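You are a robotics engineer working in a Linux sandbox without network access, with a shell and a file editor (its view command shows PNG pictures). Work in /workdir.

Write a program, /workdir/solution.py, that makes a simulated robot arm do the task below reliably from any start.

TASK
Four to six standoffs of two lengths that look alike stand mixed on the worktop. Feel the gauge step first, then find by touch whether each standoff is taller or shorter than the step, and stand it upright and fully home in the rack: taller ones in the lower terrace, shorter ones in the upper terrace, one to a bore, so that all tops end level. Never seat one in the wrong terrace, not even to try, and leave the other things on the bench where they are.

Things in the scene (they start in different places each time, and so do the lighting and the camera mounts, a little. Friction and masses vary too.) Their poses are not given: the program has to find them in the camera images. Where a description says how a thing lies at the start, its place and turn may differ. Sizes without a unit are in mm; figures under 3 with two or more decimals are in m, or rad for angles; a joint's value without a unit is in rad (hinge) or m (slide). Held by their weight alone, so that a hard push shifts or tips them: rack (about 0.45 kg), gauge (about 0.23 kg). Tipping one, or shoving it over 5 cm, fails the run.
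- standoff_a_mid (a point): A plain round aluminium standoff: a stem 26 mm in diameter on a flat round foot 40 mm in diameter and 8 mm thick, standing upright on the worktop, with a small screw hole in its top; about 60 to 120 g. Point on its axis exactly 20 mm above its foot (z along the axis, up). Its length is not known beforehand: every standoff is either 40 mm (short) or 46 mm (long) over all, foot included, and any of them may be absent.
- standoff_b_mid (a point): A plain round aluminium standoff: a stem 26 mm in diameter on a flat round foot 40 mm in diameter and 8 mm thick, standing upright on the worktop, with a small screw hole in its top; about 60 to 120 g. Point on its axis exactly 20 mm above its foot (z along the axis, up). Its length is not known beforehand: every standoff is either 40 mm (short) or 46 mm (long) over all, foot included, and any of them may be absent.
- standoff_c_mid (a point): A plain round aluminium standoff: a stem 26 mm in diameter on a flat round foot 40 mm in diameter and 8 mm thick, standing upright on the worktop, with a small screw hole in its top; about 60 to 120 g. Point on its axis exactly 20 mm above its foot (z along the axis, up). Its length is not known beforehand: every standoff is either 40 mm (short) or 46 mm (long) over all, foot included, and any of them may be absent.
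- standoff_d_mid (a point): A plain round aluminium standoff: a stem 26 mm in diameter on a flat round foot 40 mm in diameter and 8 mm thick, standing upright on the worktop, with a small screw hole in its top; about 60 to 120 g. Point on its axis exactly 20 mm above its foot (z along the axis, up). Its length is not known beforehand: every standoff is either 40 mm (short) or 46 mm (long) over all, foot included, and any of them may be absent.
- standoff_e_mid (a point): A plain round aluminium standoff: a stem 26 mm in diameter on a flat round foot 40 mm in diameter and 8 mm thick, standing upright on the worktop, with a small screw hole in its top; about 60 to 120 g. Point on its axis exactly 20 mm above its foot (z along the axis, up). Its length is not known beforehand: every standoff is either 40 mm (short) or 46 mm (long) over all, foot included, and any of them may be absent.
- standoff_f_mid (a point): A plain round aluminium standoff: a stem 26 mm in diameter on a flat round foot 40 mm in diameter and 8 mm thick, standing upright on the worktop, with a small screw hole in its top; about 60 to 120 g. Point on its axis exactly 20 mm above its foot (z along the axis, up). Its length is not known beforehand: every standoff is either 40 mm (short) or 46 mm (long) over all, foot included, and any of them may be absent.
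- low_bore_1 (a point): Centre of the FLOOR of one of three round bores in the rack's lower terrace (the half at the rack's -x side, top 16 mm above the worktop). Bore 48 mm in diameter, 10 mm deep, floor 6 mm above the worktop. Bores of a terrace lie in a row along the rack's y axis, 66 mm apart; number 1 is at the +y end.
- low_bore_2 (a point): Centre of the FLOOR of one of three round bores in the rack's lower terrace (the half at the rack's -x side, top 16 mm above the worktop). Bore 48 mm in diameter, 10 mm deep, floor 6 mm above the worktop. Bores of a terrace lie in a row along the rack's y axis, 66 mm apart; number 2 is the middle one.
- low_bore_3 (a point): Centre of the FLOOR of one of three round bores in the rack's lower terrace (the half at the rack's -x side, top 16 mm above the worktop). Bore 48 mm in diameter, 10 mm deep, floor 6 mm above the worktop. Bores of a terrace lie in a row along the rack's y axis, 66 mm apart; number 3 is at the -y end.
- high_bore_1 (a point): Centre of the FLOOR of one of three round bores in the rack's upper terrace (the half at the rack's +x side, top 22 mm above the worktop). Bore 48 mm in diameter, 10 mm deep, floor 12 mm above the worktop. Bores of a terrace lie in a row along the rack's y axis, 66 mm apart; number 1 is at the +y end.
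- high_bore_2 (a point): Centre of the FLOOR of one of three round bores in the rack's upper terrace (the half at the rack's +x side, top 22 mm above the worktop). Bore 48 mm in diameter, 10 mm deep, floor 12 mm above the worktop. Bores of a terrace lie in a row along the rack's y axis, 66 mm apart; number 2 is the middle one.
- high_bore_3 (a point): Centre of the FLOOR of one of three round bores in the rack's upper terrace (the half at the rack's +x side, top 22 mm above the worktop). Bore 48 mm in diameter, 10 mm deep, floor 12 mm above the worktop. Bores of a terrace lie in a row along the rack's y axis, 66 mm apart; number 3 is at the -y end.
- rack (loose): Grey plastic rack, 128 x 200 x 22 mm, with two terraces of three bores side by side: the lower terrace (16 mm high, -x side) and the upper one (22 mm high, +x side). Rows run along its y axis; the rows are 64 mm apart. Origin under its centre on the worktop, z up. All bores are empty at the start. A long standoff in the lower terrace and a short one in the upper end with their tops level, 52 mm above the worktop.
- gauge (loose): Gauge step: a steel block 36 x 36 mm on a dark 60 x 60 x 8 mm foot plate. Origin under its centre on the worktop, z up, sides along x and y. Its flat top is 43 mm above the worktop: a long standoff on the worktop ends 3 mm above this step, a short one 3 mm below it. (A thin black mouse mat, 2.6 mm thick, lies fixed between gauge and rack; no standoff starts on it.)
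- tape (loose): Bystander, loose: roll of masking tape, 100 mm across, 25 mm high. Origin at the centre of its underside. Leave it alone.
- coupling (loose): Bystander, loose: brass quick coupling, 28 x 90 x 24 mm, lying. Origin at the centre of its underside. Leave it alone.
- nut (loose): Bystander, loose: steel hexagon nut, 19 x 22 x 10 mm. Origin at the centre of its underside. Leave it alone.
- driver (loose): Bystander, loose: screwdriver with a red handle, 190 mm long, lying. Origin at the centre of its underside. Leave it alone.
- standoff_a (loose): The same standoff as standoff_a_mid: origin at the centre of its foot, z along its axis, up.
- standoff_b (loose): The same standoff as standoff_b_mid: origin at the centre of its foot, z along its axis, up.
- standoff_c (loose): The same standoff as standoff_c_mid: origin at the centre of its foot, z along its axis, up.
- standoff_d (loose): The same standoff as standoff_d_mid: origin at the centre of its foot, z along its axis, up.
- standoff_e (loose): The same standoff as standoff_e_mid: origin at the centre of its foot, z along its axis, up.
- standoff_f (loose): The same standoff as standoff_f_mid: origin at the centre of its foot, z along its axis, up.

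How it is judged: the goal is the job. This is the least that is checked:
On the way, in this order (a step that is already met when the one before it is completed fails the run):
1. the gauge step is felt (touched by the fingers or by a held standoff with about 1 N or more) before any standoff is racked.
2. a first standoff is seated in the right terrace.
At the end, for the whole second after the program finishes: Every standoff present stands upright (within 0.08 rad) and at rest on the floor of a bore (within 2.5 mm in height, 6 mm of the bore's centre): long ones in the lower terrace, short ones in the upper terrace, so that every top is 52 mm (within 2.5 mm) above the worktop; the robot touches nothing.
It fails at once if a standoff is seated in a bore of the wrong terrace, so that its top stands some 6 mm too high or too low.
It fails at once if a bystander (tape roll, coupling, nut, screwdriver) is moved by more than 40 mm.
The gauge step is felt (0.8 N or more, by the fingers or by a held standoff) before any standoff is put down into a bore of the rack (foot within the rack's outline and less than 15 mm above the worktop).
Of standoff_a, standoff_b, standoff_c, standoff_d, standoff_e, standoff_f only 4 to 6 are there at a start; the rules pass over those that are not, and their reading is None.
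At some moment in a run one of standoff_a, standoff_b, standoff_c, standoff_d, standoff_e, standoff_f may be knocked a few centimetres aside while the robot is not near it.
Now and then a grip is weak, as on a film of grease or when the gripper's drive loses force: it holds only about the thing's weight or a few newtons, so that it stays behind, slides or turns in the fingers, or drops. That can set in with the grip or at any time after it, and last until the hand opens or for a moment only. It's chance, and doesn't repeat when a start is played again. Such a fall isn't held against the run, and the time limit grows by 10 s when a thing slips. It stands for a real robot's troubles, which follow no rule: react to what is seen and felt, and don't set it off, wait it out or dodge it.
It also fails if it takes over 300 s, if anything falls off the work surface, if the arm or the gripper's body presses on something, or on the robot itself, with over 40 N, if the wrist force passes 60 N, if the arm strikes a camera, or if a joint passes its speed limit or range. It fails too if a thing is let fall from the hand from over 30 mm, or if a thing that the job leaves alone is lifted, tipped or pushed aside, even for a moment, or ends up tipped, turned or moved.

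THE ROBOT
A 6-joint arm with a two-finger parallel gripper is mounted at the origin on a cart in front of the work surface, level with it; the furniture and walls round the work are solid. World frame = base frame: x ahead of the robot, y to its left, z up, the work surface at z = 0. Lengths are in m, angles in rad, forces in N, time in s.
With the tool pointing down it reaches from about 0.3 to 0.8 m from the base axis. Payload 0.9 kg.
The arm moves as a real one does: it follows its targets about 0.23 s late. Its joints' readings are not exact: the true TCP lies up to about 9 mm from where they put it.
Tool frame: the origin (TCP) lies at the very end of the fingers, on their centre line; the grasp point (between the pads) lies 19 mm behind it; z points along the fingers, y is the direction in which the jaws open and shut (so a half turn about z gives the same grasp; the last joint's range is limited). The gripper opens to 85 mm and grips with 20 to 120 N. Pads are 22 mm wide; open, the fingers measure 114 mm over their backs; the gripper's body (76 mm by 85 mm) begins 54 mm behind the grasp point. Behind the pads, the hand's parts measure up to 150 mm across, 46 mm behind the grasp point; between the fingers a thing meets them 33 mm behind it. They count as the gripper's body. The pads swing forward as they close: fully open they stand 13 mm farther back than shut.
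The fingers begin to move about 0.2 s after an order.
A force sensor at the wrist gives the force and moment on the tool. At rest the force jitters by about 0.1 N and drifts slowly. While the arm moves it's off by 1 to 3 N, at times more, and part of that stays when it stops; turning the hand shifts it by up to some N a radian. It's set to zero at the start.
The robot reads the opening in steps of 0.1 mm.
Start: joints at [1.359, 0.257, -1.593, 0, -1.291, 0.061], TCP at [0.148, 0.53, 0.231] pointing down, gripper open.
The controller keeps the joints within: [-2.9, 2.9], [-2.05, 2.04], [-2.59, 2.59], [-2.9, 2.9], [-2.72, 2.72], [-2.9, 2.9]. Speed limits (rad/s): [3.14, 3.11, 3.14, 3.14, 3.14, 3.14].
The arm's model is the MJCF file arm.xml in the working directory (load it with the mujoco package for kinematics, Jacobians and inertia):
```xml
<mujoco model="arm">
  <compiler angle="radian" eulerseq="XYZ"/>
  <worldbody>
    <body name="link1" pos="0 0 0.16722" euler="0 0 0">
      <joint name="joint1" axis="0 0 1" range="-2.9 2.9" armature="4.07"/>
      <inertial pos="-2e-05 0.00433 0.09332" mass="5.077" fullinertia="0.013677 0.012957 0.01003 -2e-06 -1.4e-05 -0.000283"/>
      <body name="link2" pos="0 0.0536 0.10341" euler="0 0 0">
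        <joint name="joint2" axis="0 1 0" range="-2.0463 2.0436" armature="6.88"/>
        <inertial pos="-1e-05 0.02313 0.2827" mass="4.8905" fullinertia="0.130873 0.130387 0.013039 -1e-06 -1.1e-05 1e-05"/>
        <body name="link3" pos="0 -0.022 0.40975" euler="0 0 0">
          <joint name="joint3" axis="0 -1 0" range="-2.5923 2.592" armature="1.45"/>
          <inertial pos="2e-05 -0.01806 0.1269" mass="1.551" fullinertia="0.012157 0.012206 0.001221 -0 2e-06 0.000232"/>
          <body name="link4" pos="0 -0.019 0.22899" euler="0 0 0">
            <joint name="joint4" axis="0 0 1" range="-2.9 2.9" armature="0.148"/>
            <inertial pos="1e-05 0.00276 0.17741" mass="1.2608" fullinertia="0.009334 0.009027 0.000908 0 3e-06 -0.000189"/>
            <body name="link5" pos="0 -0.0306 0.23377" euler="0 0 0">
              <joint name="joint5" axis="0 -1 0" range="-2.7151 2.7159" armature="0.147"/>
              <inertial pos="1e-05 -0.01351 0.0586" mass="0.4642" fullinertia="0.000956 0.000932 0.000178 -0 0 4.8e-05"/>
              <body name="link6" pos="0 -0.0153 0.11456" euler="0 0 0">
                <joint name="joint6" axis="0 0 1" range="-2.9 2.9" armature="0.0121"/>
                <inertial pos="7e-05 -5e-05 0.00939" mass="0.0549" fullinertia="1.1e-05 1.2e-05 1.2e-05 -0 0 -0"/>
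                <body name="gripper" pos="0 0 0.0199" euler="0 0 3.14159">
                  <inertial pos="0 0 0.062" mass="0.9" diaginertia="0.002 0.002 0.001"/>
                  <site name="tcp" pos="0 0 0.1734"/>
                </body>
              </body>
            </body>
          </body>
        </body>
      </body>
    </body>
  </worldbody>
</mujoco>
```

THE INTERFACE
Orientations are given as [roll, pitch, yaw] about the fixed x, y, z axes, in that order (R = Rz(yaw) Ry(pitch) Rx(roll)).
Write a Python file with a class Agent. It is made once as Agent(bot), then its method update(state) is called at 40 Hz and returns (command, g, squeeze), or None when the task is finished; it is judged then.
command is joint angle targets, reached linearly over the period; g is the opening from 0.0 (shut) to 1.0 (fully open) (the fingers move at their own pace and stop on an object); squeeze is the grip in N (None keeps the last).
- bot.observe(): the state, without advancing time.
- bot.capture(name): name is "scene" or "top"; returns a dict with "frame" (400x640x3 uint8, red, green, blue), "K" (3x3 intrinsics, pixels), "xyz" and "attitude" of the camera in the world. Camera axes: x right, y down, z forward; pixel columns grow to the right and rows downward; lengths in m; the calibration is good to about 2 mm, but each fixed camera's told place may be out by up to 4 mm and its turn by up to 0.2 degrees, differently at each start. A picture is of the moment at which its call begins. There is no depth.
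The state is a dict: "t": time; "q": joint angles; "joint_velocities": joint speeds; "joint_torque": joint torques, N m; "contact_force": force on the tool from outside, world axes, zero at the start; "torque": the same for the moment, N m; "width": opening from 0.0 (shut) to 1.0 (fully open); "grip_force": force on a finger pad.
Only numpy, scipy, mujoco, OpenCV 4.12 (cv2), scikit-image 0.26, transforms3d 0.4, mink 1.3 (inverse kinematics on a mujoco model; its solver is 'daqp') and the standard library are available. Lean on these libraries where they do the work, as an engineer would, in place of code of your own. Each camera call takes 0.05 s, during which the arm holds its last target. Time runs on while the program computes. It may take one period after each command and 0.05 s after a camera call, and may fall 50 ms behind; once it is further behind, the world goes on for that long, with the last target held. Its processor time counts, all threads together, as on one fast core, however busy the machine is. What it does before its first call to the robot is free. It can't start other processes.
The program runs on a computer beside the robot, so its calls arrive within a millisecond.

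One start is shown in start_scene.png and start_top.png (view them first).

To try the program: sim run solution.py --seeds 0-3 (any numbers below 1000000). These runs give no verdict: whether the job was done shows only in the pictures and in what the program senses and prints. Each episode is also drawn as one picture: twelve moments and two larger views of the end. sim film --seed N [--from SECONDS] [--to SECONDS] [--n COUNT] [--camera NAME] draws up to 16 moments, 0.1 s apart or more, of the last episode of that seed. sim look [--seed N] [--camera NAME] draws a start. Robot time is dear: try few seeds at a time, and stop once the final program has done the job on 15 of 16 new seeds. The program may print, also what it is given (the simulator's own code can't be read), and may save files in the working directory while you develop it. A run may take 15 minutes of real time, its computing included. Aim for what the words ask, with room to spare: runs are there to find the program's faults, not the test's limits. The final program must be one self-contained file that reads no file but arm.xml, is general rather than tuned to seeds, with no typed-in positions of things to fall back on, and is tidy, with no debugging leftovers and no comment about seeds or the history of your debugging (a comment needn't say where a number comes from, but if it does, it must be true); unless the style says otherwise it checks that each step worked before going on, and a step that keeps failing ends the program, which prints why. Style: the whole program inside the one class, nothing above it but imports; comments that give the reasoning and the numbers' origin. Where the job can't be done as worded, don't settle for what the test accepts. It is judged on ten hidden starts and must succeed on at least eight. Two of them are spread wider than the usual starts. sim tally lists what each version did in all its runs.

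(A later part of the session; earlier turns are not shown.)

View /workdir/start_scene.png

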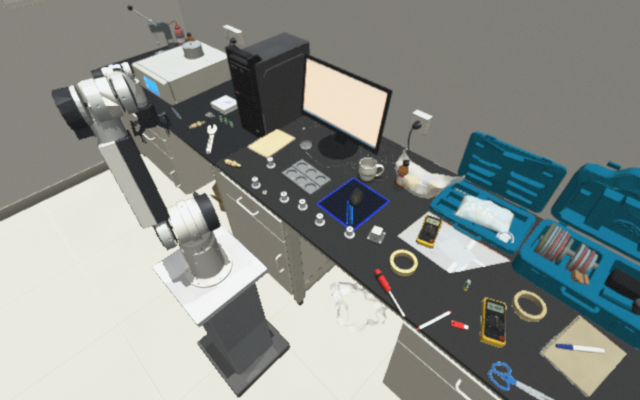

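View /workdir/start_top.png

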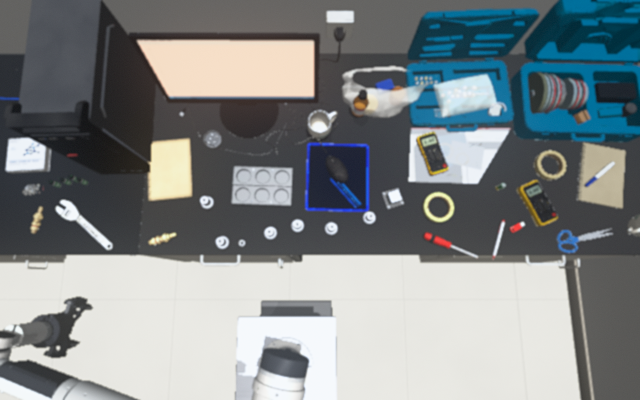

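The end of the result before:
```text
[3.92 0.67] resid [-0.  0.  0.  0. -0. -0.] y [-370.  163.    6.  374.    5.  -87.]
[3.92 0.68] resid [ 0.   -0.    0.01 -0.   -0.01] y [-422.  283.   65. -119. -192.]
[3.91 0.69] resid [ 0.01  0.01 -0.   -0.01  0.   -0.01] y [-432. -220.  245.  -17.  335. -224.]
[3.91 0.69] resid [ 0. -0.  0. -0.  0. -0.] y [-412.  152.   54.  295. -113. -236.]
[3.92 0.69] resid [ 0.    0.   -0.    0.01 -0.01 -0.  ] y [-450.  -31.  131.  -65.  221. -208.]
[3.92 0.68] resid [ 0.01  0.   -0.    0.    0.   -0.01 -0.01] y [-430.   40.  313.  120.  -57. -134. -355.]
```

```bash
cd /workdir; cat solution.py | head -480
```

```bash
cd /workdir; sed -n '481,$p' solution.py; sim tally
```

```text
import cv2
import mink
import mujoco
import numpy as np
from scipy import ndimage
from scipy.optimize import least_squares
from scipy.spatial.transform import Rotation
from skimage.feature import peak_local_max
from skimage.graph import route_through_array


class Agent:
    """Sorts standoffs into the two terraces of a rack by feeling their height.

    The job is one generator, `work`, that yields a command per control period.
    It feels the gauge step and then repeats: look, feel one standoff, centre
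    it in the hand, carry it, seat it. Every round starts from a fresh picture,
    so a standoff that was knocked aside or dropped is simply found again.

    Two frames are in use, and they differ by up to some 15 mm. Places of things
    are in the top camera's frame; hand poses are in the frame of the arm's
    joint readings. `to_arm` and `worktop_z` link them, and are learnt on the way.
    """

    class Setback(Exception):
        """A step did not work; it may after another look."""

    # Sizes from the task description, in m.
    FOOT_R, FOOT_H, STEM_R = 0.020, 0.008, 0.013
    SHORT, LONG, STEP = 0.040, 0.046, 0.043
    BORE_R, BORE_DEPTH, TOPS_H = 0.024, 0.010, 0.052
    RACK_HALF = np.array([0.064, 0.100])
    BORES = np.array([[x, y, z] for x, z in ((-0.032, 0.006), (0.032, 0.012))
                      for y in (0.066, 0.0, -0.066)])  # floors; lower terrace first
    CLUTTER_H = 0.025       # the tape roll, tallest of the bystanders with a given height
    STROKE = 0.085
    PAD_HALF = 0.011
    FINGER_THICK = 0.0145   # (114 mm over the backs - 85 mm opening) / 2
    DT = 1 / 40

    # Measured on this arm: a rigid contact peaks at up to 2 N per mm/s, and the
    # force reading wanders by about 0.5 N in a slow move. So touches are made
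    # at FEEL speed (some 15 N), and moves that just might touch at WARY speed.
    FEEL, WARY, CARRY, FREE = 0.008, 0.018, 0.11, 0.30
    TOUCH_N = 2.5
    JOINT_SPEED = 2.2       # rad/s, 70 % of the limit
    PINCH_N, GRIP_N = 20.0, 35.0

    HANG = 0.016            # fingertips over the foot's underside: 6 mm clear of a bore's rim
    CARRY_H = 0.060         # a carried foot clears seated tops (52 mm)
    TRAVEL_H = 0.105        # the empty hand clears everything and leaves it in view
    PARK = np.array([0.20, 0.33, 0.13])  # off the bench, out of both cameras' way
    MAX_IDLE_ROUNDS = 6     # calibrating and a rescue each take a round that seats nothing

    # Maps of the bench cover what the arm can reach, in 2 mm cells.
    CELL = 0.002
    GRID = np.stack(np.meshgrid(np.arange(0.28, 0.80, CELL), np.arange(-0.62, 0.62, CELL),
                                indexing="ij"), -1)

    UP = np.array([0.0, 0.0, 1.0])
    CIRCLE = np.stack([np.cos(np.arange(25) * np.pi / 12), np.sin(np.arange(25) * np.pi / 12),
                       np.zeros(25)], 1)
    SQUARE = np.array([[1.0, 1, 0], [-1, 1, 0], [-1, -1, 0], [1, -1, 0]])

    def __init__(self, bot):
        cv2.setNumThreads(1)
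        self.bot = bot
        model = mujoco.MjModel.from_xml_path("arm.xml")
        self.ik = mink.Configuration(model)
        self.fk = mink.Configuration(model)
        self.task = mink.FrameTask("tcp", "site", position_cost=1.0, orientation_cost=0.3)
        self.limits = [mink.ConfigurationLimit(model)]

        self.state = bot.observe()
        self.ik.update(self.state["q"])
        start = self.ik.get_transform_frame_to_world("tcp", "site")
        self.pos = start.translation().copy()
        self.yaw = start.rotation().compute_yaw_radians()
        self.tilt = np.zeros(3)     # rotation vector, from pointing straight down
        self.opening, self.squeeze = 0.0, self.PINCH_N
        self.holding = False

        self.gauge_top = None   # arm's z on touching the step
        self.loose = []         # places of the standoffs seen standing outside the rack
        self.racked = {}        # bore number: place of the standoff seen in it
        self.home = set()       # bores whose standoff was also felt to be fully down
        self.unexplained = []   # other new things in the picture
        self.alarm = None       # place of a standoff that seemed to have moved
        self.skip_check = False
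        self.offsets = []       # (place seen, arm's place - place seen)
        self.levels = []        # (place, arm's z on touching the worktop there)
        self.let_go_at = None   # arm's place of a centred standoff, until it is next seen
        self.job = self.work()

    def update(self, state):
        self.state = state
        try:
            return next(self.job, None)
        except (self.Setback, RuntimeError) as why:
            self.say(f"giving up: {why}")
            return None

    def say(self, text):
        print(f"[{self.state['t']:5.1f} s] {text}")

    # ------------------------------------------------------------------ the job

    def work(self):
        self.survey()
        idle = 0
        while len(self.home) < self.count:
            before = len(self.home)
            try:
                yield from self.round()
            except self.Setback as why:
                self.say(f"setback: {why}")
            yield from self.park()
            self.look()
            idle = 0 if len(self.home) > before else idle + 1
            if idle >= self.MAX_IDLE_ROUNDS:
                raise RuntimeError(f"{idle} rounds in a row seated nothing")
        self.say(f"done: all {self.count} standoffs are seated")

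    def round(self):
        """Do what is most pressing, going by the last look."""
        if self.gauge_top is None:
            yield from self.feel_gauge()
        if self.loose and not self.offsets:
            yield from self.calibrate()
        elif self.racked.keys() - self.home:
            yield from self.prove(min(self.racked.keys() - self.home))
        elif len(self.loose) + len(self.racked) >= self.count:
            yield from self.sort(min(self.loose, key=lambda p: np.linalg.norm(p - self.rack[:2])))
        else:
            # One is astray. Any that stands in the fingers' way is dealt with first.
            crowding = [p for p in self.loose for q in self.unexplained[:1]
                        if np.linalg.norm(p - q) < 0.060]
            yield from self.sort(crowding[0]) if crowding else self.rescue(self.unexplained)

    def feel_gauge(self):
        """Touch the step and the worktop beside it."""
        xy = self.gauge[:2]
        yield from self.hover(xy, self.gauge[2])
        top = yield from self.touch(self.STEP, 0.012)   # the arm may be 9 mm out
        if top is None:
            raise self.Setback("the fingers did not meet the gauge step")
        yield from self.feel_worktop(xy, top - self.STEP)
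        step = top - self.worktop_z(xy)
        if abs(step - self.STEP) > 0.0015:
            self.levels.pop()
            raise self.Setback(f"the gauge step felt {step * 1e3:.1f} mm high")
        self.gauge_top = top
        self.say(f"gauge step felt: {step * 1e3:.1f} mm")

    def feel_worktop(self, near, expected):
        """Touch bare worktop close to a thing.

        The arm's height error changes by millimetres across the bench, as much
        as the lengths differ, so each height is taken from a level close by.
        """
        spot = self.clear_spot(near)
        yaws, cost = self.rate_yaws(spot, 0.0, 0.045)
        yield from self.hover(spot, yaws[np.argmin(cost)])
        level = yield from self.touch(expected, 0.008)
        if level is None:
            raise self.Setback("the fingers did not meet the worktop")
        self.levels.append((spot, level))

    def calibrate(self):
        """Centre a standoff under the hand and leave it there for the camera to see."""
        def awkwardness(xy):
            room = min(np.linalg.norm(xy - other) for other in self.loose + [self.gauge[:2]]
                       if other is not xy)
            return np.linalg.norm(xy - self.rack[:2]) - 4 * min(room, 0.095)

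        xy = min(self.loose, key=awkwardness)
        level = self.worktop_z(xy)
        yield from self.hover(xy, self.plan_grip(xy, 0.062)[0])
        # Nothing was felt here yet: open wide, and stay 4 mm further from the foot.
        centred = yield from self.grip(xy, level + 0.004, level + self.LONG + 0.004, 0.062)
        if centred and np.linalg.norm(xy - self.rack[:2]) < 0.17:
            yield from self.release(centred)
        else:
            # The frames also differ by a turn, some 1 mm in 100, so match them by the rack.
            yield from self.lift()
            yield from self.set_down(xy, self.bores()[1, :2], centred=centred)

    def sort(self, xy):
        """Feel a standoff's height and seat it in its terrace."""
        if min(np.linalg.norm(xy - spot) for spot, _ in self.levels) > 0.085:
            yield from self.feel_worktop(xy, self.worktop_z(xy))
        level = self.worktop_z(xy)
        yield from self.hover(xy, self.plan_grip(xy, 0.050)[0])
        top = yield from self.touch(level + self.STEP, 0.009)
        if top is None:
            raise self.Setback("the fingers did not meet the standoff")
        excess = (top - level) - (self.gauge_top - self.worktop_z(self.gauge[:2]))
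        self.say(f"standoff at {xy.round(3)} ends {excess * 1e3:+.1f} mm from the step")

        centred = yield from self.grip(xy, level, top, 0.050)
        hang = self.tcp()[2] - level
        yield from self.lift()
        # Only a reading within 1.5 mm of +3 or -3, taken on bare worktop, is trusted.
        if abs(abs(excess) - 0.003) > 0.0015 or self.fixed_heights[self.cell(xy)] > 0:
            yield from self.set_down(xy, xy)
            raise self.Setback("its height is in doubt; it was moved to be felt again")
        yield from self.seat(xy, range(3) if excess > 0 else range(3, 6), hang, centred)

    def seat(self, start, terrace, hang, centred):
        """Carry the held standoff to a free bore and lower it on to the floor."""
        bores = self.bores()
        free = [k for k in terrace if k not in self.racked]
        if not free:
            yield from self.set_down(start, start)
            raise self.Setback("its terrace is full")
        # The nearest bore, but never both ends before the middle, which would be walled in.
        if len(free) == 2 and terrace[1] in free:
            free = [terrace[1]]
        k = min(free, key=lambda k: np.linalg.norm(bores[k, :2] - start))
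        xy = bores[k, :2]
        wrong = np.delete(bores[:, :2], terrace, axis=0)
        yield from self.carry(start, xy, wrong, self.easy_yaw(self.rack[2], xy))

        # Down slowly all the way: a standoff that has slid in the fingers lands early.
        floor = self.worktop_z(xy) + bores[k, 2] + hang
        met = yield from self.lower(floor + self.BORE_DEPTH + 0.003, self.WARY)
        if met is None:
            met = yield from self.lower(floor - 0.004, self.FEEL)
        early = self.tcp()[2] - floor
        # On the rim it would stop a whole bore's depth early, or more.
        if early > 0.6 * self.BORE_DEPTH:
            yield from self.lift()
            yield from self.set_down(xy, xy, wrong)
            if not self.home:
                self.offsets = []   # no seat has borne them out yet
            raise self.Setback(f"it stopped {early * 1e3:.0f} mm above the bore's floor")
        sure = met is not None and abs(early) < 0.002
        yield from self.release(centred and sure, 0.042)
        if sure:
            self.home.add(k)
        self.say(f"let go in {self.bore_name(k)}, {early * 1e3:+.1f} mm from the expected depth")

    def prove(self, k):
        """Feel the top of a standoff that was not felt going home: it may lean on the rim."""
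        xy = self.racked[k]
        wanted = self.worktop_z(xy) + self.TOPS_H
        yield from self.hover(xy, self.rack[2])
        top = yield from self.touch(wanted + 0.005, 0.012)
        if top is not None and abs(top - wanted) < 0.002:
            self.home.add(k)
            self.say(f"the standoff in {self.bore_name(k)} is home")
        else:
            del self.racked[k]
            yield from self.rescue([xy])

    @staticmethod
    def bore_name(k):
        return f"bore {k % 3 + 1} of the {'lower' if k < 3 else 'upper'} terrace"

    def rescue(self, places):
        """Stand up a standoff that leans, lies, or stands on the rack.

        The jaws take the stem from both sides of the plane it leans in, and the hand
        then rights it by leaning the other way. A lying one is 1.77 rad from upright.
        The hand leans up to 0.5 rad to take it and 1.0 rad to put it down (its body is
        then still 30 mm up), and the standoff falls the rest of the way on to its foot.
        """
        foot, axis = self.find_stray(places)
        lean = np.arccos(axis[2])
        self.say(f"a standoff at {foot.round(3)} leans by {lean:.2f} rad; standing it up")
        # One on its head is taken by the foot; it is only laid down, and stood up next time.
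        on_head = lean > 2.6
        middle = foot + (0.008 if on_head else 0.028) * axis
        xy, heading = middle[:2], np.arctan2(axis[1], axis[0])
        if lean < 0.15 or on_head:
            heading = self.plan_grip(xy, 0.056)[0] + np.pi / 2
        # Leaning far towards the base would straighten the wrist into its singularity.
        take = np.clip(lean - 1.2, 0, 0.37 + 0.13 * np.cos(heading - np.arctan2(xy[1], xy[0])))
        put = min(lean - take, 1.0)

        # The tips go 10 mm past the stem's axis, but keep 3 mm off what it lies on.
        tilt = self.lean_to(heading, take)
        tips = middle - 0.010 * Rotation.from_rotvec(tilt).apply(self.UP)
        ground = 0 if on_head else max(foot[2] - self.FOOT_R * np.sin(lean), 0)
        z = self.worktop_z(xy) + max(tips[2], ground + 0.003 + self.PAD_HALF * np.sin(take))
        yield from self.hover(tips[:2], heading)
        facing = self.yaw - heading         # whole half turns
        yield from self.move([self.pos], self.FREE, tilt=tilt)
        yield from self.jaws(0.056)
        yield from self.move_z(max(z + 0.035, self.TOPS_H + 0.015))
        yield from self.settle(0.002)
        if (yield from self.lower(z, self.WARY)) is not None:
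            yield from self.move_z(self.tcp()[2] + 0.005)   # the pads swing forward as they close
        yield from self.close(self.GRIP_N, self.FOOT_R if on_head else self.STEM_R)
        yield from self.lift()
        yield from self.move([self.pos], self.FREE, tilt=np.zeros(3))

        spot, side = self.leaning_spot(xy) if put > 0.5 else (self.clear_spot(xy), heading + np.pi)
        bearing = np.arctan2(spot[1], spot[0])
        yaw = bearing + (side + np.pi + facing - bearing + np.pi) % (2 * np.pi) - np.pi
        yield from self.carry(xy, spot, self.bores()[:, :2], yaw)
        yield from self.move([self.pos], self.FREE, tilt=self.lean_to(side, put))
        yield from self.put_down()

    @staticmethod
    def lean_to(heading, angle):
        return angle * np.array([-np.sin(heading), np.cos(heading), 0])

    def set_down(self, start, near, avoid=(), centred=False):
        """Stand the held standoff on a clear piece of worktop."""
        spot = self.clear_spot(near)
        yield from self.carry(start, spot, avoid, self.easy_yaw(self.yaw, spot))
        yield from self.put_down(centred)

    def put_down(self, centred=False):
        """Lower the held standoff until it stands, or the fingertips reach its foot."""
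        yield from self.settle(0.002)
        yield from self.lower(self.worktop_z(self.pos[:2]) + self.FOOT_H + 0.002, self.WARY)
        yield from self.release(centred)

    # ----------------------------------------------------------------- handling

    def grip(self, xy, level, top, opening):
        """Grip an upright standoff from above. Returns whether it is centred both ways.

        Closing jaws centre the stem only along their own direction, so a light
        pinch comes first and the grip follows a quarter turn later. That leaves
        the bore's whole 4 mm of play for the error in finding the bore.
        """
        yaw, pinch_h, turn_h, grip_h = self.plan_grip(xy, opening)
        highest = top - level - 0.008       # the pads need some stem to hold
        if grip_h > highest:
            raise self.Setback("there is no room for the fingers beside the standoff")
        centred = pinch_h <= highest
        yield from self.move_z(top + 0.006)
        yield from self.turn(yaw if centred else yaw + np.pi / 2)
        yield from self.jaws(opening)
        if centred:
            yield from self.straddle(level + pinch_h)
            yield from self.close(self.PINCH_N)
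            yield from self.jaws(opening)
            yield from self.move_z(level + turn_h)
            yield from self.turn(yaw + np.pi / 2)
        yield from self.straddle(level + grip_h)
        yield from self.close(self.GRIP_N)
        return centred

    def straddle(self, z):
        if (yield from self.lower(z, self.WARY)) is not None:
            raise self.Setback("a finger came down on something")
        yield from self.settle()

    def close(self, force, radius=STEM_R):
        """Close at 50 mm/s, so that the standoff is slid to the middle, not flicked."""
        self.squeeze = force
        while self.opening > 2 * radius - 0.006:
            self.opening -= 0.05 * self.DT
            yield from self.step()
        self.opening = 0.0
        yield from self.wait(0.4)
        if abs(self.gap() - 2 * radius) > 0.004:
            raise self.Setback(f"the jaws closed to {self.gap() * 1e3:.0f} mm, not on the standoff")

    def gap(self):
        return self.state["width"] * self.STROKE

    def jaws(self, opening):
        self.opening = opening
        for _ in range(60):
            yield from self.step()
            if abs(self.gap() - opening) < 0.002:
                return
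        raise self.Setback("the jaws did not reach their opening")

    def lift(self):
        """Raise the held standoff; if it stays behind, the jaws shut and `step` notices."""
        self.holding = True
        yield from self.move_z(self.tcp()[2] + self.CARRY_H, 0.07)
        yield from self.settle(0.002)

    def carry(self, start, goal, avoid, yaw):
        path = np.array([np.r_[self.to_arm(p), self.pos[2]]
                         for p in self.route(start, goal, avoid)[1:]])
        yield from self.move(path, self.CARRY, yaw)
        yield from self.settle(0.001)

    def release(self, centred, opening=0.054):
        self.holding = False
        self.let_go_at = self.tcp()[:2] if centred else None
        yield from self.jaws(opening)

    def touch(self, expected, margin):
        """With shut fingers, feel for a surface within `margin` of a height."""
        yield from self.move_z(expected + margin, 0.10)
        yield from self.settle(0.0015)
        return (yield from self.lower(expected - margin, self.FEEL))

    def lower(self, z, speed):
        """Go down to z or to a contact. Returns the height of the contact, or None.

        The force reading is offset by earlier moves, so it is compared with its
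        own recent level, and a rise counts only if it lasts once the arm stops.
        """
        recent = [self.state["contact_force"][2]]
        trailing = 12   # periods for the arm to catch up after the last target
        while trailing:
            if self.pos[2] <= z:
                trailing -= 1
            self.pos[2] = min(self.pos[2], max(z, self.pos[2] - speed * self.DT))
            yield from self.step()
            base = np.median(recent[-20:])
            if self.state["contact_force"][2] - base > self.TOUCH_N:
                self.pos[2] = self.tcp()[2] - 0.0005
                yield from self.wait(0.1)
                if self.state["contact_force"][2] - base > self.TOUCH_N:
                    return self.tcp()[2]
            recent.append(self.state["contact_force"][2])
        return None

    def hover(self, xy, yaw):
        """Bring the shut fingers over a place, and check that nothing near it has moved."""
        yield from self.move_z(max(self.pos[2], self.TOPS_H + 0.025))
        self.opening = 0.0
        yield from self.move([np.r_[self.to_arm(xy), self.TRAVEL_H]], self.FREE,
                             self.easy_yaw(yaw, xy))
        yield from self.jaws(0.0)
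        self.check_unmoved(xy)

    def park(self):
        if self.holding:
            yield from self.put_down()
        elif self.gap() > self.opening + 0.004:     # shut on something: do not take it along
            yield from self.release(False, min(self.gap() + 0.020, self.STROKE))
        yield from self.move_z(max(self.pos[2], self.TRAVEL_H))
        yield from self.move([self.pos], self.FREE, tilt=np.zeros(3))
        yield from self.move([self.PARK], self.FREE, np.clip(self.yaw, -0.5, 1.5))
        yield from self.settle(0.003)

    # ------------------------------------------------------------------- motion

    def tcp(self):
        self.fk.update(self.state["q"])
        return self.fk.get_transform_frame_to_world("tcp", "site").translation().copy()

    def easy_yaw(self, yaw, at):
        """This yaw, or the same grasp half turns on, whichever is the least to turn.

        The last joint stands at about (bearing of the hand - yaw) and stops at 2.9 rad.
        """
        bearing = np.arctan2(at[1], at[0])
        choices = [y for y in yaw + np.pi * np.arange(-3, 4) if abs(bearing - y) < 2.0]
        return min(choices, key=lambda y: abs(y - self.yaw))

    def step(self):
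        """Command the present target, over several periods if a joint would be too fast."""
        before = self.ik.q.copy()
        rotation = mink.SO3.exp(self.tilt) @ mink.SO3.from_rpy_radians(np.pi, 0, self.yaw)
        self.task.set_target(mink.SE3.from_rotation_and_translation(rotation, self.pos))
        for _ in range(10):
            if np.linalg.norm(self.task.compute_error(self.ik)) < 2e-5:
                break
            speed = mink.solve_ik(self.ik, [self.task], 1.0, "daqp", 1e-8, limits=self.limits)
            self.ik.integrate_inplace(speed, 1.0)
        else:
            raise RuntimeError(f"the arm cannot reach {self.pos.round(3)}")
        change = self.ik.q - before
        periods = int(np.abs(change).max() / (self.JOINT_SPEED * self.DT)) + 1
        for k in range(1, periods + 1):
            yield before + change * k / periods, self.opening / self.STROKE, self.squeeze
        if self.holding and self.gap() < self.STEM_R:
            self.holding = False
            raise self.Setback("the standoff slipped out of the fingers")

    def wait(self, seconds):
        for _ in range(round(seconds / self.DT)):
            yield from self.step()

    def settle(self, within=0.0005):
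        for _ in range(60):
            if np.linalg.norm(self.tcp() - self.pos) < within:
```

```text
                return
            yield from self.step()
        raise self.Setback("the arm is held off its target")

    def move(self, points, speed, yaw=None, tilt=None):
        """Follow a polyline with a minimum-jerk profile; `speed` is the mean."""
        path = np.vstack([self.pos, points])
        along = np.r_[0, np.cumsum(np.linalg.norm(np.diff(path, axis=0), axis=1))]
        start = np.r_[self.yaw, self.tilt]
        turn = np.r_[self.yaw if yaw is None else yaw, self.tilt if tilt is None else tilt] - start
        if along[-1] < 1e-4 and np.linalg.norm(turn) < 1e-3:
            return
        seconds = max(along[-1] / speed, abs(turn[0]) / 1.3, np.linalg.norm(turn[1:]) / 0.5, 0.4)
        for u in np.linspace(0, 1, int(seconds / self.DT) + 1)[1:]:
            s = u ** 3 * (10 - 15 * u + 6 * u * u)
            self.pos = np.array([np.interp(s * along[-1], along, c) for c in path.T])
            self.yaw, self.tilt = start[0] + s * turn[0], start[1:] + s * turn[1:]
            yield from self.step()

    def move_z(self, z, speed=0.15):
        yield from self.move([np.r_[self.pos[:2], z]], speed)

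    def turn(self, yaw):
        yield from self.move([self.pos], self.FREE, self.easy_yaw(yaw, self.pos))

    # ------------------------------------------- from the camera's frame to the arm's

    @staticmethod
    def blend(samples, xy, noise):
        """Gaussian-process mean of an error that is some 6 mm large and changes by
        about 1 mm in 100 mm, as small angle errors of joints and camera make it."""
        places, values = (np.array(column) for column in zip(*samples))

        def kernel(a):
            return 0.006 ** 2 * np.exp(-((a[:, None] - places) ** 2).sum(-1) / (2 * 0.6 ** 2))

        weights = np.linalg.solve(kernel(places) + noise ** 2 * np.eye(len(places)), values)
        return (kernel(xy[None]) @ weights)[0]

    def to_arm(self, xy):
        return xy + self.blend(self.offsets, xy, 0.0007) if self.offsets else xy

    def worktop_z(self, xy):
        return self.blend(self.levels, xy, 0.0002)

    # ----------------------------------------------------------------- planning

    def cell(self, xy):
        index = np.round((np.asarray(xy) - self.GRID[0, 0]) / self.CELL).astype(int)
        return tuple(np.moveaxis(np.clip(index, 0, np.array(self.GRID.shape[:2]) - 1), -1, 0))

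    def distance_to(self, places):
        """Map of the distance to the nearest of some places."""
        distance = np.full(self.GRID.shape[:2], np.inf)
        for x, y in places:
            distance = np.minimum(distance, np.hypot(self.GRID[..., 0] - x, self.GRID[..., 1] - y))
        return distance

    def standoffs(self):
        return [*self.loose, *self.racked.values(), *self.unexplained]

    def others(self, xy):
        return [p for p in self.standoffs() if np.linalg.norm(p - xy) > self.FOOT_R]

    def heights(self, xy):
        """Map of how high things stand, without the standoff at this place."""
        distance = self.distance_to(self.others(xy))
        heights = np.maximum(self.fixed_heights, self.FOOT_H * (distance < self.FOOT_R))
        return np.where(distance < self.STEM_R, self.TOPS_H, heights)

    def height_under(self, heights, xy, yaw, inner, outer, margin):
        """The highest thing under two strips, pad wide, along the jaws' direction."""
        half = np.arange(max(inner - margin, 0), outer + margin + self.CELL, self.CELL)
        across = np.linspace(-1, 1, 15) * (self.PAD_HALF + margin)
        u, v = np.meshgrid(across, np.r_[half, -half])
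        c, s = np.cos(yaw), np.sin(yaw)
        return heights[self.cell(xy + np.stack([c * u - s * v, s * u + c * v], -1))].max()

    def rate_yaws(self, xy, inner, outer):
        """Twelve yaws and their cost: things under the fingers, less so those just beside."""
        heights, yaws = self.heights(xy), np.arange(12) * np.pi / 12
        cost = [sum(weight * self.height_under(heights, xy, yaw, inner, outer, margin)
                    for margin, weight in ((0.003, 4), (0.009, 1), (0.015, 0.3))) for yaw in yaws]
        return yaws, np.array(cost)

    def plan_grip(self, xy, opening):
        """Yaw of the pinch, and fingertip heights for pinch, quarter turn and grip."""
        inner, outer = opening / 2, opening / 2 + self.FINGER_THICK
        yaws, cost = self.rate_yaws(xy, inner, outer)
        k = np.argmin(cost + 2 * np.roll(cost, 6))
        heights = self.heights(xy)
        margin = 0.003 if self.offsets else 0.008
        tips = np.array([max(self.HANG, 0.004 + self.height_under(heights, xy, yaw, inner, outer,
                                                                  margin)) for yaw in yaws])
        return yaws[k], tips[k], tips.max(), tips[(k + 6) % 12]

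    def headroom(self):
        """Map of the distance to the nearest standoff or the gauge."""
        return self.distance_to([*self.standoffs(), self.gauge[:2]])

    def clear_spot(self, near, allowed=True):
        """Bare worktop close to a place, with room for the hand (never mat or paper)."""
        reach = np.linalg.norm(self.GRID, axis=-1)
        usable = (self.room > 0.030) & (self.headroom() > 0.065) & (reach < 0.70) & allowed
        if not usable.any():
            raise RuntimeError("there is no clear piece of worktop")
        # The arm's height error changes most with its reach, so keep the reach alike.
        cost = self.distance_to([near]) + 0.5 * np.abs(reach - np.linalg.norm(near))
        return self.GRID[np.unravel_index(np.where(usable, cost, np.inf).argmin(), cost.shape)]

    def leaning_spot(self, near):
        """A clear spot, and the heading in which the hand has room to lean there.

        It leans across the arm, which keeps the wrist well away from its singularity.
        Its widest part is then 70 mm from the spot and low enough to meet a standoff.
        """
        headroom, bearing = self.headroom(), np.arctan2(self.GRID[..., 1], self.GRID[..., 0])
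        sides = np.stack([bearing + np.pi / 2, bearing - np.pi / 2])
        room = headroom[self.cell(self.GRID + 0.07 * np.stack([np.cos(sides), np.sin(sides)], -1))]
        spot = self.clear_spot(near, (room.max(0) > 0.10) & (self.room > 0.045))
        i, j = self.cell(spot)
        return spot, sides[room[:, i, j].argmax(), i, j]

    def route(self, start, goal, avoid):
        """A path on which a dropped standoff would land flat, and in no wrong bore."""
        cost = 1.0 + 2 * (self.room < self.FOOT_R + 0.004)
        cost += 20 * (self.distance_to(self.others(start) + [self.gauge[:2]]) < 0.048)
        cost += 20 * (self.distance_to(avoid) < 0.040)
        cost += 50 * ~ndimage.binary_erosion(self.bench, iterations=18)
        ends = [np.array(self.cell(p)) // 2 for p in (start, goal)]
        cells, _ = route_through_array(cost[::2, ::2], *ends)
        path = self.GRID[::2, ::2][tuple(np.transpose(cells))]
        path = np.vstack([[start] * 12, path, [goal] * 12])
        return np.vstack([ndimage.gaussian_filter1d(path, 3, axis=0, mode="nearest")[::2], goal])

    # ------------------------------------------------------------------- vision

    def capture(self, name):
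        shot = self.bot.capture(name)
        return {"rgb": shot["frame"].astype(np.float32), "K": shot["K"], "xyz": shot["xyz"],
                "R": Rotation.from_euler("xyz", shot["attitude"]).as_matrix()}

    @staticmethod
    def project(view, points):
        p = (points - view["xyz"]) @ view["R"] @ view["K"].T
        return p[..., :2] / p[..., 2:]

    @staticmethod
    def nearest(mask):
        """For each cell, the index of the nearest cell of the mask."""
        return tuple(ndimage.distance_transform_edt(~mask, return_distances=False,
                                                    return_indices=True))

    def plan_view(self, view, image, z):
        """A picture resampled on to the map, true for things at height z."""
        uv = self.project(view, np.dstack([self.GRID, np.full(self.GRID.shape[:2], z)]))
        return cv2.remap(image, uv.astype(np.float32), None, cv2.INTER_LINEAR)

    # A solid is a list of faces, back to front. Each is (shade number, points) and is
    # drawn as the points' convex hull, or the overlap of two hulls. Shade 0 is the ground.

    def prism(self, outline, bottom, top, side_shade, top_shade):
        upper = outline + top * self.UP
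        return [(side_shade, np.vstack([outline + bottom * self.UP, upper])), (top_shade, upper)]

    @staticmethod
    def posed(faces, rotvec, origin):
        matrix = Rotation.from_rotvec(rotvec).as_matrix()
        return [(shade, *(p @ matrix.T + origin for p in hulls)) for shade, *hulls in faces]

    def standoff_faces(self, length):
        """Shades: 1 sides, 2 top, 3 screw hole, 4-11 the foot in sectors, as the stem's
        shadow darkens some of them."""
        rim = self.CIRCLE * self.FOOT_R
        faces = self.prism(rim, 0, self.FOOT_H, 1, 1)
        faces += [(4 + k, np.vstack([rim[3 * k:3 * k + 4], [0, 0, 0]]) + self.FOOT_H * self.UP)
                  for k in range(8)]
        faces += self.prism(self.CIRCLE * self.STEM_R, self.FOOT_H, length, 1, 2)
        return faces + [(3, self.CIRCLE * 0.003 + length * self.UP)]

    def gauge_faces(self):
        """Shades: 1 sides, 2 step, 3 foot plate, 4 the screws seen in its corners."""
        faces = self.prism(self.SQUARE * 0.030, 0, 0.008, 1, 3)
        faces += [(4, self.CIRCLE * 0.004 + c * 0.024 + 0.009 * self.UP) for c in self.SQUARE]
        return faces + self.prism(self.SQUARE * 0.018, 0.008, self.STEP, 1, 2)

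    def rack_faces(self):
        """Shades: 1 sides, 2 terraces, 3 bore walls, 4 bore floors."""
        faces, bottom = [], 0.0
        for row in (self.BORES[:3], self.BORES[3:]):
            top = row[0, 2] + self.BORE_DEPTH
            faces += self.prism(self.SQUARE * [0.032, 0.100, 0] + [row[0, 0], 0, 0],
                                bottom, top, 1, 2)
            for centre in row:
                floor = self.CIRCLE * self.BORE_R + centre
                rim = floor + self.BORE_DEPTH * self.UP
                faces += [(3, rim), (4, rim, floor)]
            bottom = top
        return faces

    def render(self, view, faces, corner, size):
        """Each shade's share of each pixel of a window, blurred as the lens blurs."""
        fine = 6
        shades = np.zeros(size[::-1] * fine, np.uint8)
        for shade, *hulls in faces:
            hulls = [cv2.convexHull(((self.project(view, p) - corner + 0.5) * fine - 0.5)
                                    .astype(np.float32)) for p in hulls]
            outline = hulls[0] if len(hulls) == 1 else cv2.intersectConvexConvex(*hulls)[1]
            if outline is not None:
                cv2.fillConvexPoly(shades, np.round(outline * 16).astype(np.int32), shade, 8, 4)
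        shares = [cv2.resize((shades == k).astype(np.float32), tuple(size),
                             interpolation=cv2.INTER_AREA)
                  for k in range(max(5, *(face[0] for face in faces)) + 1)]
        return cv2.GaussianBlur(np.dstack(shares), (0, 0), 0.8)

    def fit(self, views, solid, guess, passes=3):
        """Fit solid(parameters, view) to pictures. Returns parameters, misfit and shades.

        A pixel spans over 3 mm, so places come from matching a whole rendering.
        The shades are solved for at each try, which makes the lighting immaterial.
        The misfit is the rms residual over the contrast in the window. Grey values
        are raised to the power 1.5, with which (and a blur of 0.8 pixel) renderings
        matched this camera's pictures best.
        """
        windows = []
        for view in views:
            faces = solid(guess, view)
            uv = self.project(view, np.vstack([face[1] for face in faces]))
            corner = np.floor(uv.min(0)).astype(int) - 3
            size = np.ceil(uv.max(0)).astype(int) + 4 - corner
            if (corner < 0).any() or (corner + size > view["rgb"].shape[1::-1]).any():
                return guess, np.inf, np.zeros(12)
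            box = np.s_[corner[1]:corner[1] + size[1], corner[0]:corner[0] + size[0]]
            keep = self.render(view, faces, corner, size)[..., 0] < 0.998
            grey = (view["rgb"][box].mean(2) / 255) ** 1.5
            if "empty" in view:
                ground = (view["empty"][box].mean(2) / 255) ** 1.5
            else:   # what is behind the solid is taken to be like the nearest pixel beside it
                ground = grey[self.nearest(~keep)]
            windows.append((view, corner, size, keep, grey[keep], ground[keep]))

        def compare(parameters):
            residuals, shades = [], []
            for view, corner, size, keep, grey, ground in windows:
                shares = self.render(view, solid(parameters, view), corner, size)[keep].astype(float)
                shares[:, 0] *= ground / np.mean(ground)
                # A slight pull to the mean keeps barely visible faces in bounds.
                shades.append(np.linalg.solve(shares.T @ shares + 0.05 * np.eye(shares.shape[1]),
                                              shares.T @ grey + 0.05 * grey.mean()))
                residuals.append((shares @ shades[-1] - grey) / (grey.std() + 1e-3))
            return np.concatenate(residuals), shades[0]

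        def slopes(parameters):     # in steps larger than the rendering's grain
            return np.stack([compare(parameters + d)[0] - compare(parameters - d)[0]
                             for d in 0.0007 * np.eye(len(guess))], 1) / 0.0014

        best = least_squares(lambda p: compare(p)[0], guess, slopes, loss="soft_l1", f_scale=0.15,
                             x_scale=0.002, ftol=1e-3, max_nfev=8).x
        if passes > 1 and np.linalg.norm(best[:2] - guess[:2]) > 0.002:
            return self.fit(views, solid, best, passes - 1)  # centre the windows anew
        residuals, shades = compare(best)
        return best, np.sqrt(np.mean(residuals ** 2)), shades

    def fit_flat(self, view, faces, guess, radius):
        """Fit x, y and yaw; the yaw is scaled by a radius to be a length too."""
        scale = np.array([1, 1, radius])
        pose, misfit, shades = self.fit(
            [view], lambda p, _: self.posed(faces, self.UP * p[2] / radius, np.r_[p[:2], 0]),
            guess * scale)
        return pose / scale, misfit, shades

    def fit_standoff(self, view, xy, z=0.0, length=STEP):
        """The place of an upright standoff near xy with its foot at z, or None."""
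        faces = self.standoff_faces(length)
        xy, misfit, shades = self.fit(
            [view], lambda p, _: self.posed(faces, np.zeros(3), np.r_[p, z]), xy)
        ground, _, top, hole = shades[:4]
        foot = np.median(shades[4:])
        # On the worktop true standoffs gave misfits up to 0.17, tops at least 5 times as bright
        # as the ground, feet 0.7 to 1.2 times and holes under 0.4 times as bright as the top.
        # The pale rack gives much less contrast.
< truncated lines 282-294 >
...               if all(np.linalg.norm(xy - p) > self.FOOT_R for p in self.loose):
                    self.loose.append(xy)
                return True
        return False

    def blobs(self, view, image, least):
        """Bright patches on the bench, about as wide as a foot, strongest first.

        A difference of Gaussians (10 and 20 mm) answers such a disc with about 0.4
        of its contrast, and edges, corners and the nut with less. The places are
        those at a standoff's half height.
        """
        plan = self.plan_view(view, image, self.STEP / 2)
        answer = (ndimage.gaussian_filter(plan, 5) - ndimage.gaussian_filter(plan, 10)) * self.bench
        peaks = peak_local_max(answer, min_distance=8, threshold_abs=least)
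        return [self.GRID[i, j] for i, j in peaks]

    def survey(self):
        """From the start pose, find rack, gauge and standoffs, and map the rest."""
        top, self.scene = self.capture("top"), self.capture("scene")
        # The bench is what lies behind the front outline of the bare worktop.
        outline = cv2.convexHull(cv2.findNonZero(self.bare(top, top["rgb"]).astype(np.uint8)))
        inside = cv2.fillConvexPoly(np.zeros(self.GRID.shape[:2], np.uint8), outline, 1)
        self.bench = np.maximum.accumulate(inside, axis=0) > 0
        # All three are pale and colourless on a dark worktop, which fills most of the map.
        rgb = top["rgb"]
        contrast = rgb.mean(2) - np.median(self.plan_view(top, rgb, 0.0))
        pale = np.where((contrast > 30) & (rgb.min(2) > 0.72 * rgb.max(2)), contrast, 0)
        self.rack, in_scene = self.find_rack(
            top, (self.plan_view(top, pale, 0.012) > 40) & self.bench)
        # The scene camera is shifted so that it sees the rack where the top camera does.
        self.scene_shift = np.r_[(self.rack - in_scene)[:2], 0]

        patches = [xy for xy in self.blobs(top, pale, 28) if not self.over_rack(xy)][:20]
        rest = [xy for xy in patches if not self.add_loose(top, xy)]
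        self.gauge = self.find_gauge(top, rest)
        self.count = len(self.loose)
        if not 4 <= self.count <= 6:
            raise RuntimeError(f"{self.count} standoffs are in the picture, not four to six")

        # The bench as it would look without standoffs: each is painted out in the worktop's colour.
        self.empty = rgb.copy()
        for xy in self.loose:
            mask = self.silhouettes(top, [xy])
            self.empty[mask] = np.median(rgb[ndimage.binary_dilation(mask) & ~mask], axis=0)
        self.map_bench(top)
        self.say(f"{self.count} standoffs; rack at {self.rack.round(3)}, "
                 f"gauge at {self.gauge.round(3)}")

    def find_gauge(self, top, patches):
        """The first bright patch that is a square step on a dark plate with four screws."""
        camera = top["xyz"]
        for xy in patches:
            xy = camera[:2] + (xy - camera[:2]) * (1 - self.STEP / 2 / camera[2])  # step's parallax
            pose, misfit, (_, side, step, plate, screws, *_) = min(
                (self.fit_flat(top, self.gauge_faces(), np.r_[xy, yaw], 0.03)
                 for yaw in (-0.5, 0.0, 0.5)), key=lambda result: result[1])
            if misfit < 0.35 and max(side, plate) < 0.55 * step and screws > 1.5 * plate:
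                return pose
        raise RuntimeError("the gauge is not in the picture")

    def find_rack(self, top, pale):
        """A rectangle of the rack's size that is pale inside, not just outside, and has bores.

        It is fitted both ways round; the step between the terraces tells which is right.
        Returns its x, y and yaw as the top camera and as the scene camera see them.
        """
        offsets = np.stack(np.meshgrid(*[np.arange(-68, 69) * self.CELL] * 2, indexing="ij"), -1)
        yaws, scores = np.arange(-16, 16) * np.pi / 32, []
        for yaw in yaws:
            local = offsets @ Rotation.from_rotvec(self.UP * yaw).as_matrix()[:2, :2]
            beyond = (np.abs(local) - self.RACK_HALF).max(-1)
            inside, band = beyond < 0.002, (beyond > 0.004) & (beyond < 0.012)
            kernel = inside / inside.sum() - band / band.sum()
            scores.append(cv2.filter2D(pale.astype(np.float32), -1, kernel.astype(np.float32)))
        scores = np.array(scores)
        for i, j in peak_local_max(scores.max(0), min_distance=15, num_peaks=5):
            guess = np.r_[self.GRID[i, j], yaws[scores[:, i, j].argmax()]]
            found = []
            for turn in (0, np.pi):
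                pose, misfit, (_, _, terrace, wall, *_) = self.fit_flat(
                    top, self.rack_faces(), guess + [0, 0, turn], 0.1)
                if misfit < 0.5 and wall < 0.7 * terrace:
                    in_scene, other, _ = self.fit_flat(self.scene, self.rack_faces(), pose, 0.1)
                    found.append((misfit + other, pose, in_scene))
            if found:
                return min(found, key=lambda result: result[0])[1:]
        raise RuntimeError("the rack is not in the picture")

    def bores(self):
        return Rotation.from_rotvec(self.UP * self.rack[2]).apply(self.BORES) + [*self.rack[:2], 0]

    def silhouettes(self, view, places):
        """Pixels covered by standoffs at these places, with two more for the blur."""
        mask = np.zeros(view["rgb"].shape[:2], np.uint8)
        body = np.vstack([face[1] for face in self.standoff_faces(self.TOPS_H)])
        for xy in places:
            outline = cv2.convexHull(self.project(view, body + [*xy, 0]).round().astype(np.int32))
            cv2.fillConvexPoly(mask, outline, 1)
        return cv2.dilate(mask, cv2.getStructuringElement(cv2.MORPH_ELLIPSE, (5, 5))) > 0

    def bare(self, top, image):
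        """Bare worktop: the largest area without edges, and any other of its colour over
        100 cm2. That leaves out the mat, which is blue-black and has a bright border."""
        plan = self.plan_view(top, image, 0.0)
        edges = ndimage.gaussian_gradient_magnitude(plan, 1.0, axes=(0, 1)).max(2) > 2.5
        labels, _ = ndimage.label(ndimage.binary_opening(~edges, iterations=2))
        areas = np.bincount(labels.ravel())[1:] * self.CELL ** 2
        worktop = np.median(plan[labels == 1 + areas.argmax()], axis=0)
        bare = np.zeros(labels.shape, bool)
        for label in 1 + np.flatnonzero(areas > 0.01):
            off = np.median(plan[labels == label], axis=0) - worktop
            if abs(off.mean()) < 0.3 * worktop.mean() and np.ptp(off) < 8:
                bare |= labels == label
        return bare

    def map_bench(self, top):
        """Map the room on the bare worktop and the height of what stays put."""
        plan, bare = self.plan_view(top, self.empty, 0.0), self.bare(top, self.empty)
        self.room = ndimage.distance_transform_edt(bare) * self.CELL
        # Shadows are not obstacles, so only what is brighter than the worktop near it counts.
        brighter = (plan - plan[self.nearest(bare)]).max(2) > 35
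        things = ndimage.binary_fill_holes(brighter) & self.bench
        self.fixed_heights = np.where(self.distance_to([self.gauge[:2]]) < 0.026, self.STEP,
                                      self.CLUTTER_H * things)

    def look(self):
        """From the parked pose, find which bores are filled and where the other standoffs are."""
        picture, self.scene = self.capture("top"), self.capture("scene")
        self.top = top = dict(picture, empty=self.empty)
        patches = self.blobs(top, (top["rgb"] - self.empty).mean(2).clip(0), 5)
        self.racked, self.loose, self.unexplained = {}, [], []
        for k, bore in enumerate(self.bores()):
            xy = self.fit_standoff(top, bore[:2], bore[2], self.TOPS_H - bore[2])
            if xy is not None and np.linalg.norm(xy - bore[:2]) < 0.0055:
                self.racked[k] = xy
            elif k in self.home and any(np.linalg.norm(p - bore[:2]) < 0.012 for p in patches):
                self.racked[k] = bore[:2]   # a poor picture does not outweigh what was felt
        self.home &= set(self.racked)
        for patch in patches:
            known = any(np.linalg.norm(patch - p) < 0.025 for p in self.standoffs())
            if not known and not self.add_loose(top, patch):
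                self.unexplained.append(patch)
        seen = [*self.loose, *self.racked.values()]

        # A standoff let go centred shows where the hand really was, unless it was knocked since.
        if self.let_go_at is not None:
            for xy in seen:
                surprise = np.linalg.norm(self.let_go_at - self.to_arm(xy))
                if surprise < (0.004 if self.offsets else 0.018):
                    self.offsets.append((xy, self.let_go_at - xy))
            self.let_go_at = None

        # A knocked standoff shoves other things along, so keep the maps up to date.
        if len(seen) >= self.count:
            self.unexplained = []
            self.empty = np.where(self.silhouettes(top, seen)[..., None], self.empty, top["rgb"])
            rack = self.fit_flat(dict(picture, rgb=self.empty), self.rack_faces(), self.rack, 0.1)[0]
            if np.linalg.norm((rack - self.rack) * [1, 1, 0.1]) > 0.001:
                self.rack = rack
            self.map_bench(top)

        # If the last alarm was false (a shadow, say), it would be raised again: skip it once.
        if self.alarm is not None and not any(np.linalg.norm(p - self.alarm) < 0.003 for p in seen):
            self.alarm = None
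        self.skip_check, self.alarm = self.alarm is not None, None

    def over_rack(self, xy):
        """Whether a foot here would overlap the rack by more than a fit can be out."""
        local = Rotation.from_rotvec(-self.UP * self.rack[2]).apply([*(xy - self.rack[:2]), 0])
        outside = np.linalg.norm((np.abs(local[:2]) - self.RACK_HALF).clip(0))
        return bool(outside < self.FOOT_R - 0.003)

    def check_unmoved(self, xy):
        """Make sure that no standoff near the hand was knocked aside since the last look.

        The scene camera sees in under the hovering hand. An unmoved standoff
        matched its earlier picture with a correlation over 0.8, even in shadow.
        """
        if self.skip_check:
            return
        view = self.capture("scene")
        now, then = view["rgb"].mean(2), self.scene["rgb"].mean(2)
        hand = self.project(view, self.pos + np.outer(np.linspace(0.04, 0.30, 27), self.UP))
        for place in self.loose:
            uv = self.project(view, np.r_[place, self.STEP / 2])
            if np.linalg.norm(place - xy) > 0.15 or np.linalg.norm(hand - uv, axis=1).min() < 18:
                continue    # too far to matter, or hidden by the hand
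            u, v = uv.round().astype(int)
            match = cv2.matchTemplate(now[v - 12:v + 13, u - 10:u + 11],
                                      then[v - 8:v + 9, u - 6:u + 7], cv2.TM_CCOEFF_NORMED)
            if match[3:6, 3:6].max() < max(0.7, match.max()):
                self.alarm = place
                raise self.Setback(f"the standoff at {place.round(3)} has moved")

    def stray_faces(self, view, middle, axis):
        """A standoff in any attitude. The light comes from above, so the shade numbers
        1 to 4 go by how far a facet looks up; 5 is the screw hole."""
        frame = Rotation.from_rotvec(self.lean_to(np.arctan2(axis[1], axis[0]),
                                                  np.arccos(np.clip(axis[2], -1, 1)))).as_matrix()
        ring, foot = self.CIRCLE[::2] @ frame.T, middle - 0.020 * axis
        sight = view["xyz"] - middle
        parts = []
        for radius, ends in ((self.FOOT_R, (0, self.FOOT_H)), (self.STEM_R, (self.FOOT_H, self.STEP))):
            low, high = (foot + 1.02 * radius * ring + h * axis for h in ends)
            facets = [(-axis, low), (axis, high)]
            facets += [((ring[k] + ring[k + 1]) / 2, np.vstack([low[k:k + 2], high[k:k + 2]]))
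                       for k in range(12)]
            parts.append([(1 + int(np.searchsorted([0.35, 0.6, 0.85], normal[2])), points)
                          for normal, points in facets if normal @ sight > 0])
        if sight @ axis < 0:
            return parts[1] + parts[0]
        return parts[0] + parts[1] + [(5, foot + 0.003 * ring + self.STEP * axis)]

    def find_stray(self, places):
        """Foot and axis of a standoff in any attitude near one of these places.

        On a flat it stands, lies (1.77 rad, resting on foot and tip) or stands on its
        head. Only at the rack can it lean anyhow, so only there are lean and height free.
        """
        views = [self.top, dict(self.scene, xyz=self.scene["xyz"] + self.scene_shift)]

        def pose(p):    # x, y, heading, lean, z of the middle; angles times 20 mm, to be lengths too
            axis = Rotation.from_rotvec(self.lean_to(*p[2:4] / 0.02)).apply(self.UP)
            return np.r_[p[:2], p[4]], axis

        def fit(views, start, free):
            def solid(p, view):
                return self.stray_faces(view, *pose(np.r_[p, start[free:]]))
            p, misfit, shades = self.fit(views, solid, start[:free])
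            return misfit if shades[4] > shades[0] else np.inf, np.r_[p, start[free:]]

        best = (0.6, None)
        for xy in places[:3]:
            at_rack = self.over_rack(xy)
            starts = [(0.0, 0.0, 0.020), (0.0, np.pi, 0.023)]
            for heading in np.arange(8) * np.pi / 4:
                starts += [(heading, 1.77, 0.016)] + [(heading, 0.35, 0.018)] * at_rack
            tries = sorted((fit(views[:1], np.r_[xy, 0.02 * heading, 0.02 * lean, z + 0.016 * at_rack], 3)
                            for heading, lean, z in starts), key=lambda t: t[0])
            best = min([best] + [fit(views, p, 5 if at_rack else 3) for _, p in tries[:4]],
                       key=lambda t: t[0])
        if best[1] is None:
            raise self.Setback("a standoff is missing from the pictures")
        middle, axis = pose(best[1])
        return middle - 0.020 * axis, axis
version 1, dev/cap.py: 20 runs, on seeds 0-19; peak wrist force 0 N, highest fall 0 mm, largest shift of a thing to be left alone 0 mm
version 2, dev/exp1.py: 1 runs, on seeds 1; peak wrist force 73 N, highest fall 0 mm, largest shift of a thing to be left alone 0 mm
version 3, dev/exp1.py: 1 runs, on seeds 1; peak wrist force 19 N, highest fall 0 mm, largest shift of a thing to be left alone 0 mm
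version 4, dev/run.py: 2 runs, on seeds 0-1; peak wrist force 11 N, highest fall 0 mm, largest shift of a thing to be left alone 0 mm
version 5, dev/run.py: 2 runs, on seeds 0-1; peak wrist force 20 N, highest fall 0 mm, largest shift of a thing to be left alone 26 mm
version 6, dev/run.py: 2 runs, on seeds 2-3; peak wrist force 24 N, highest fall 2 mm, largest shift of a thing to be left alone 0 mm
version 7, dev/run.py: 4 runs, on seeds 4-7; peak wrist force 24 N, highest fall 0 mm, largest shift of a thing to be left alone 0 mm
The program as it stands hasn't run.
```

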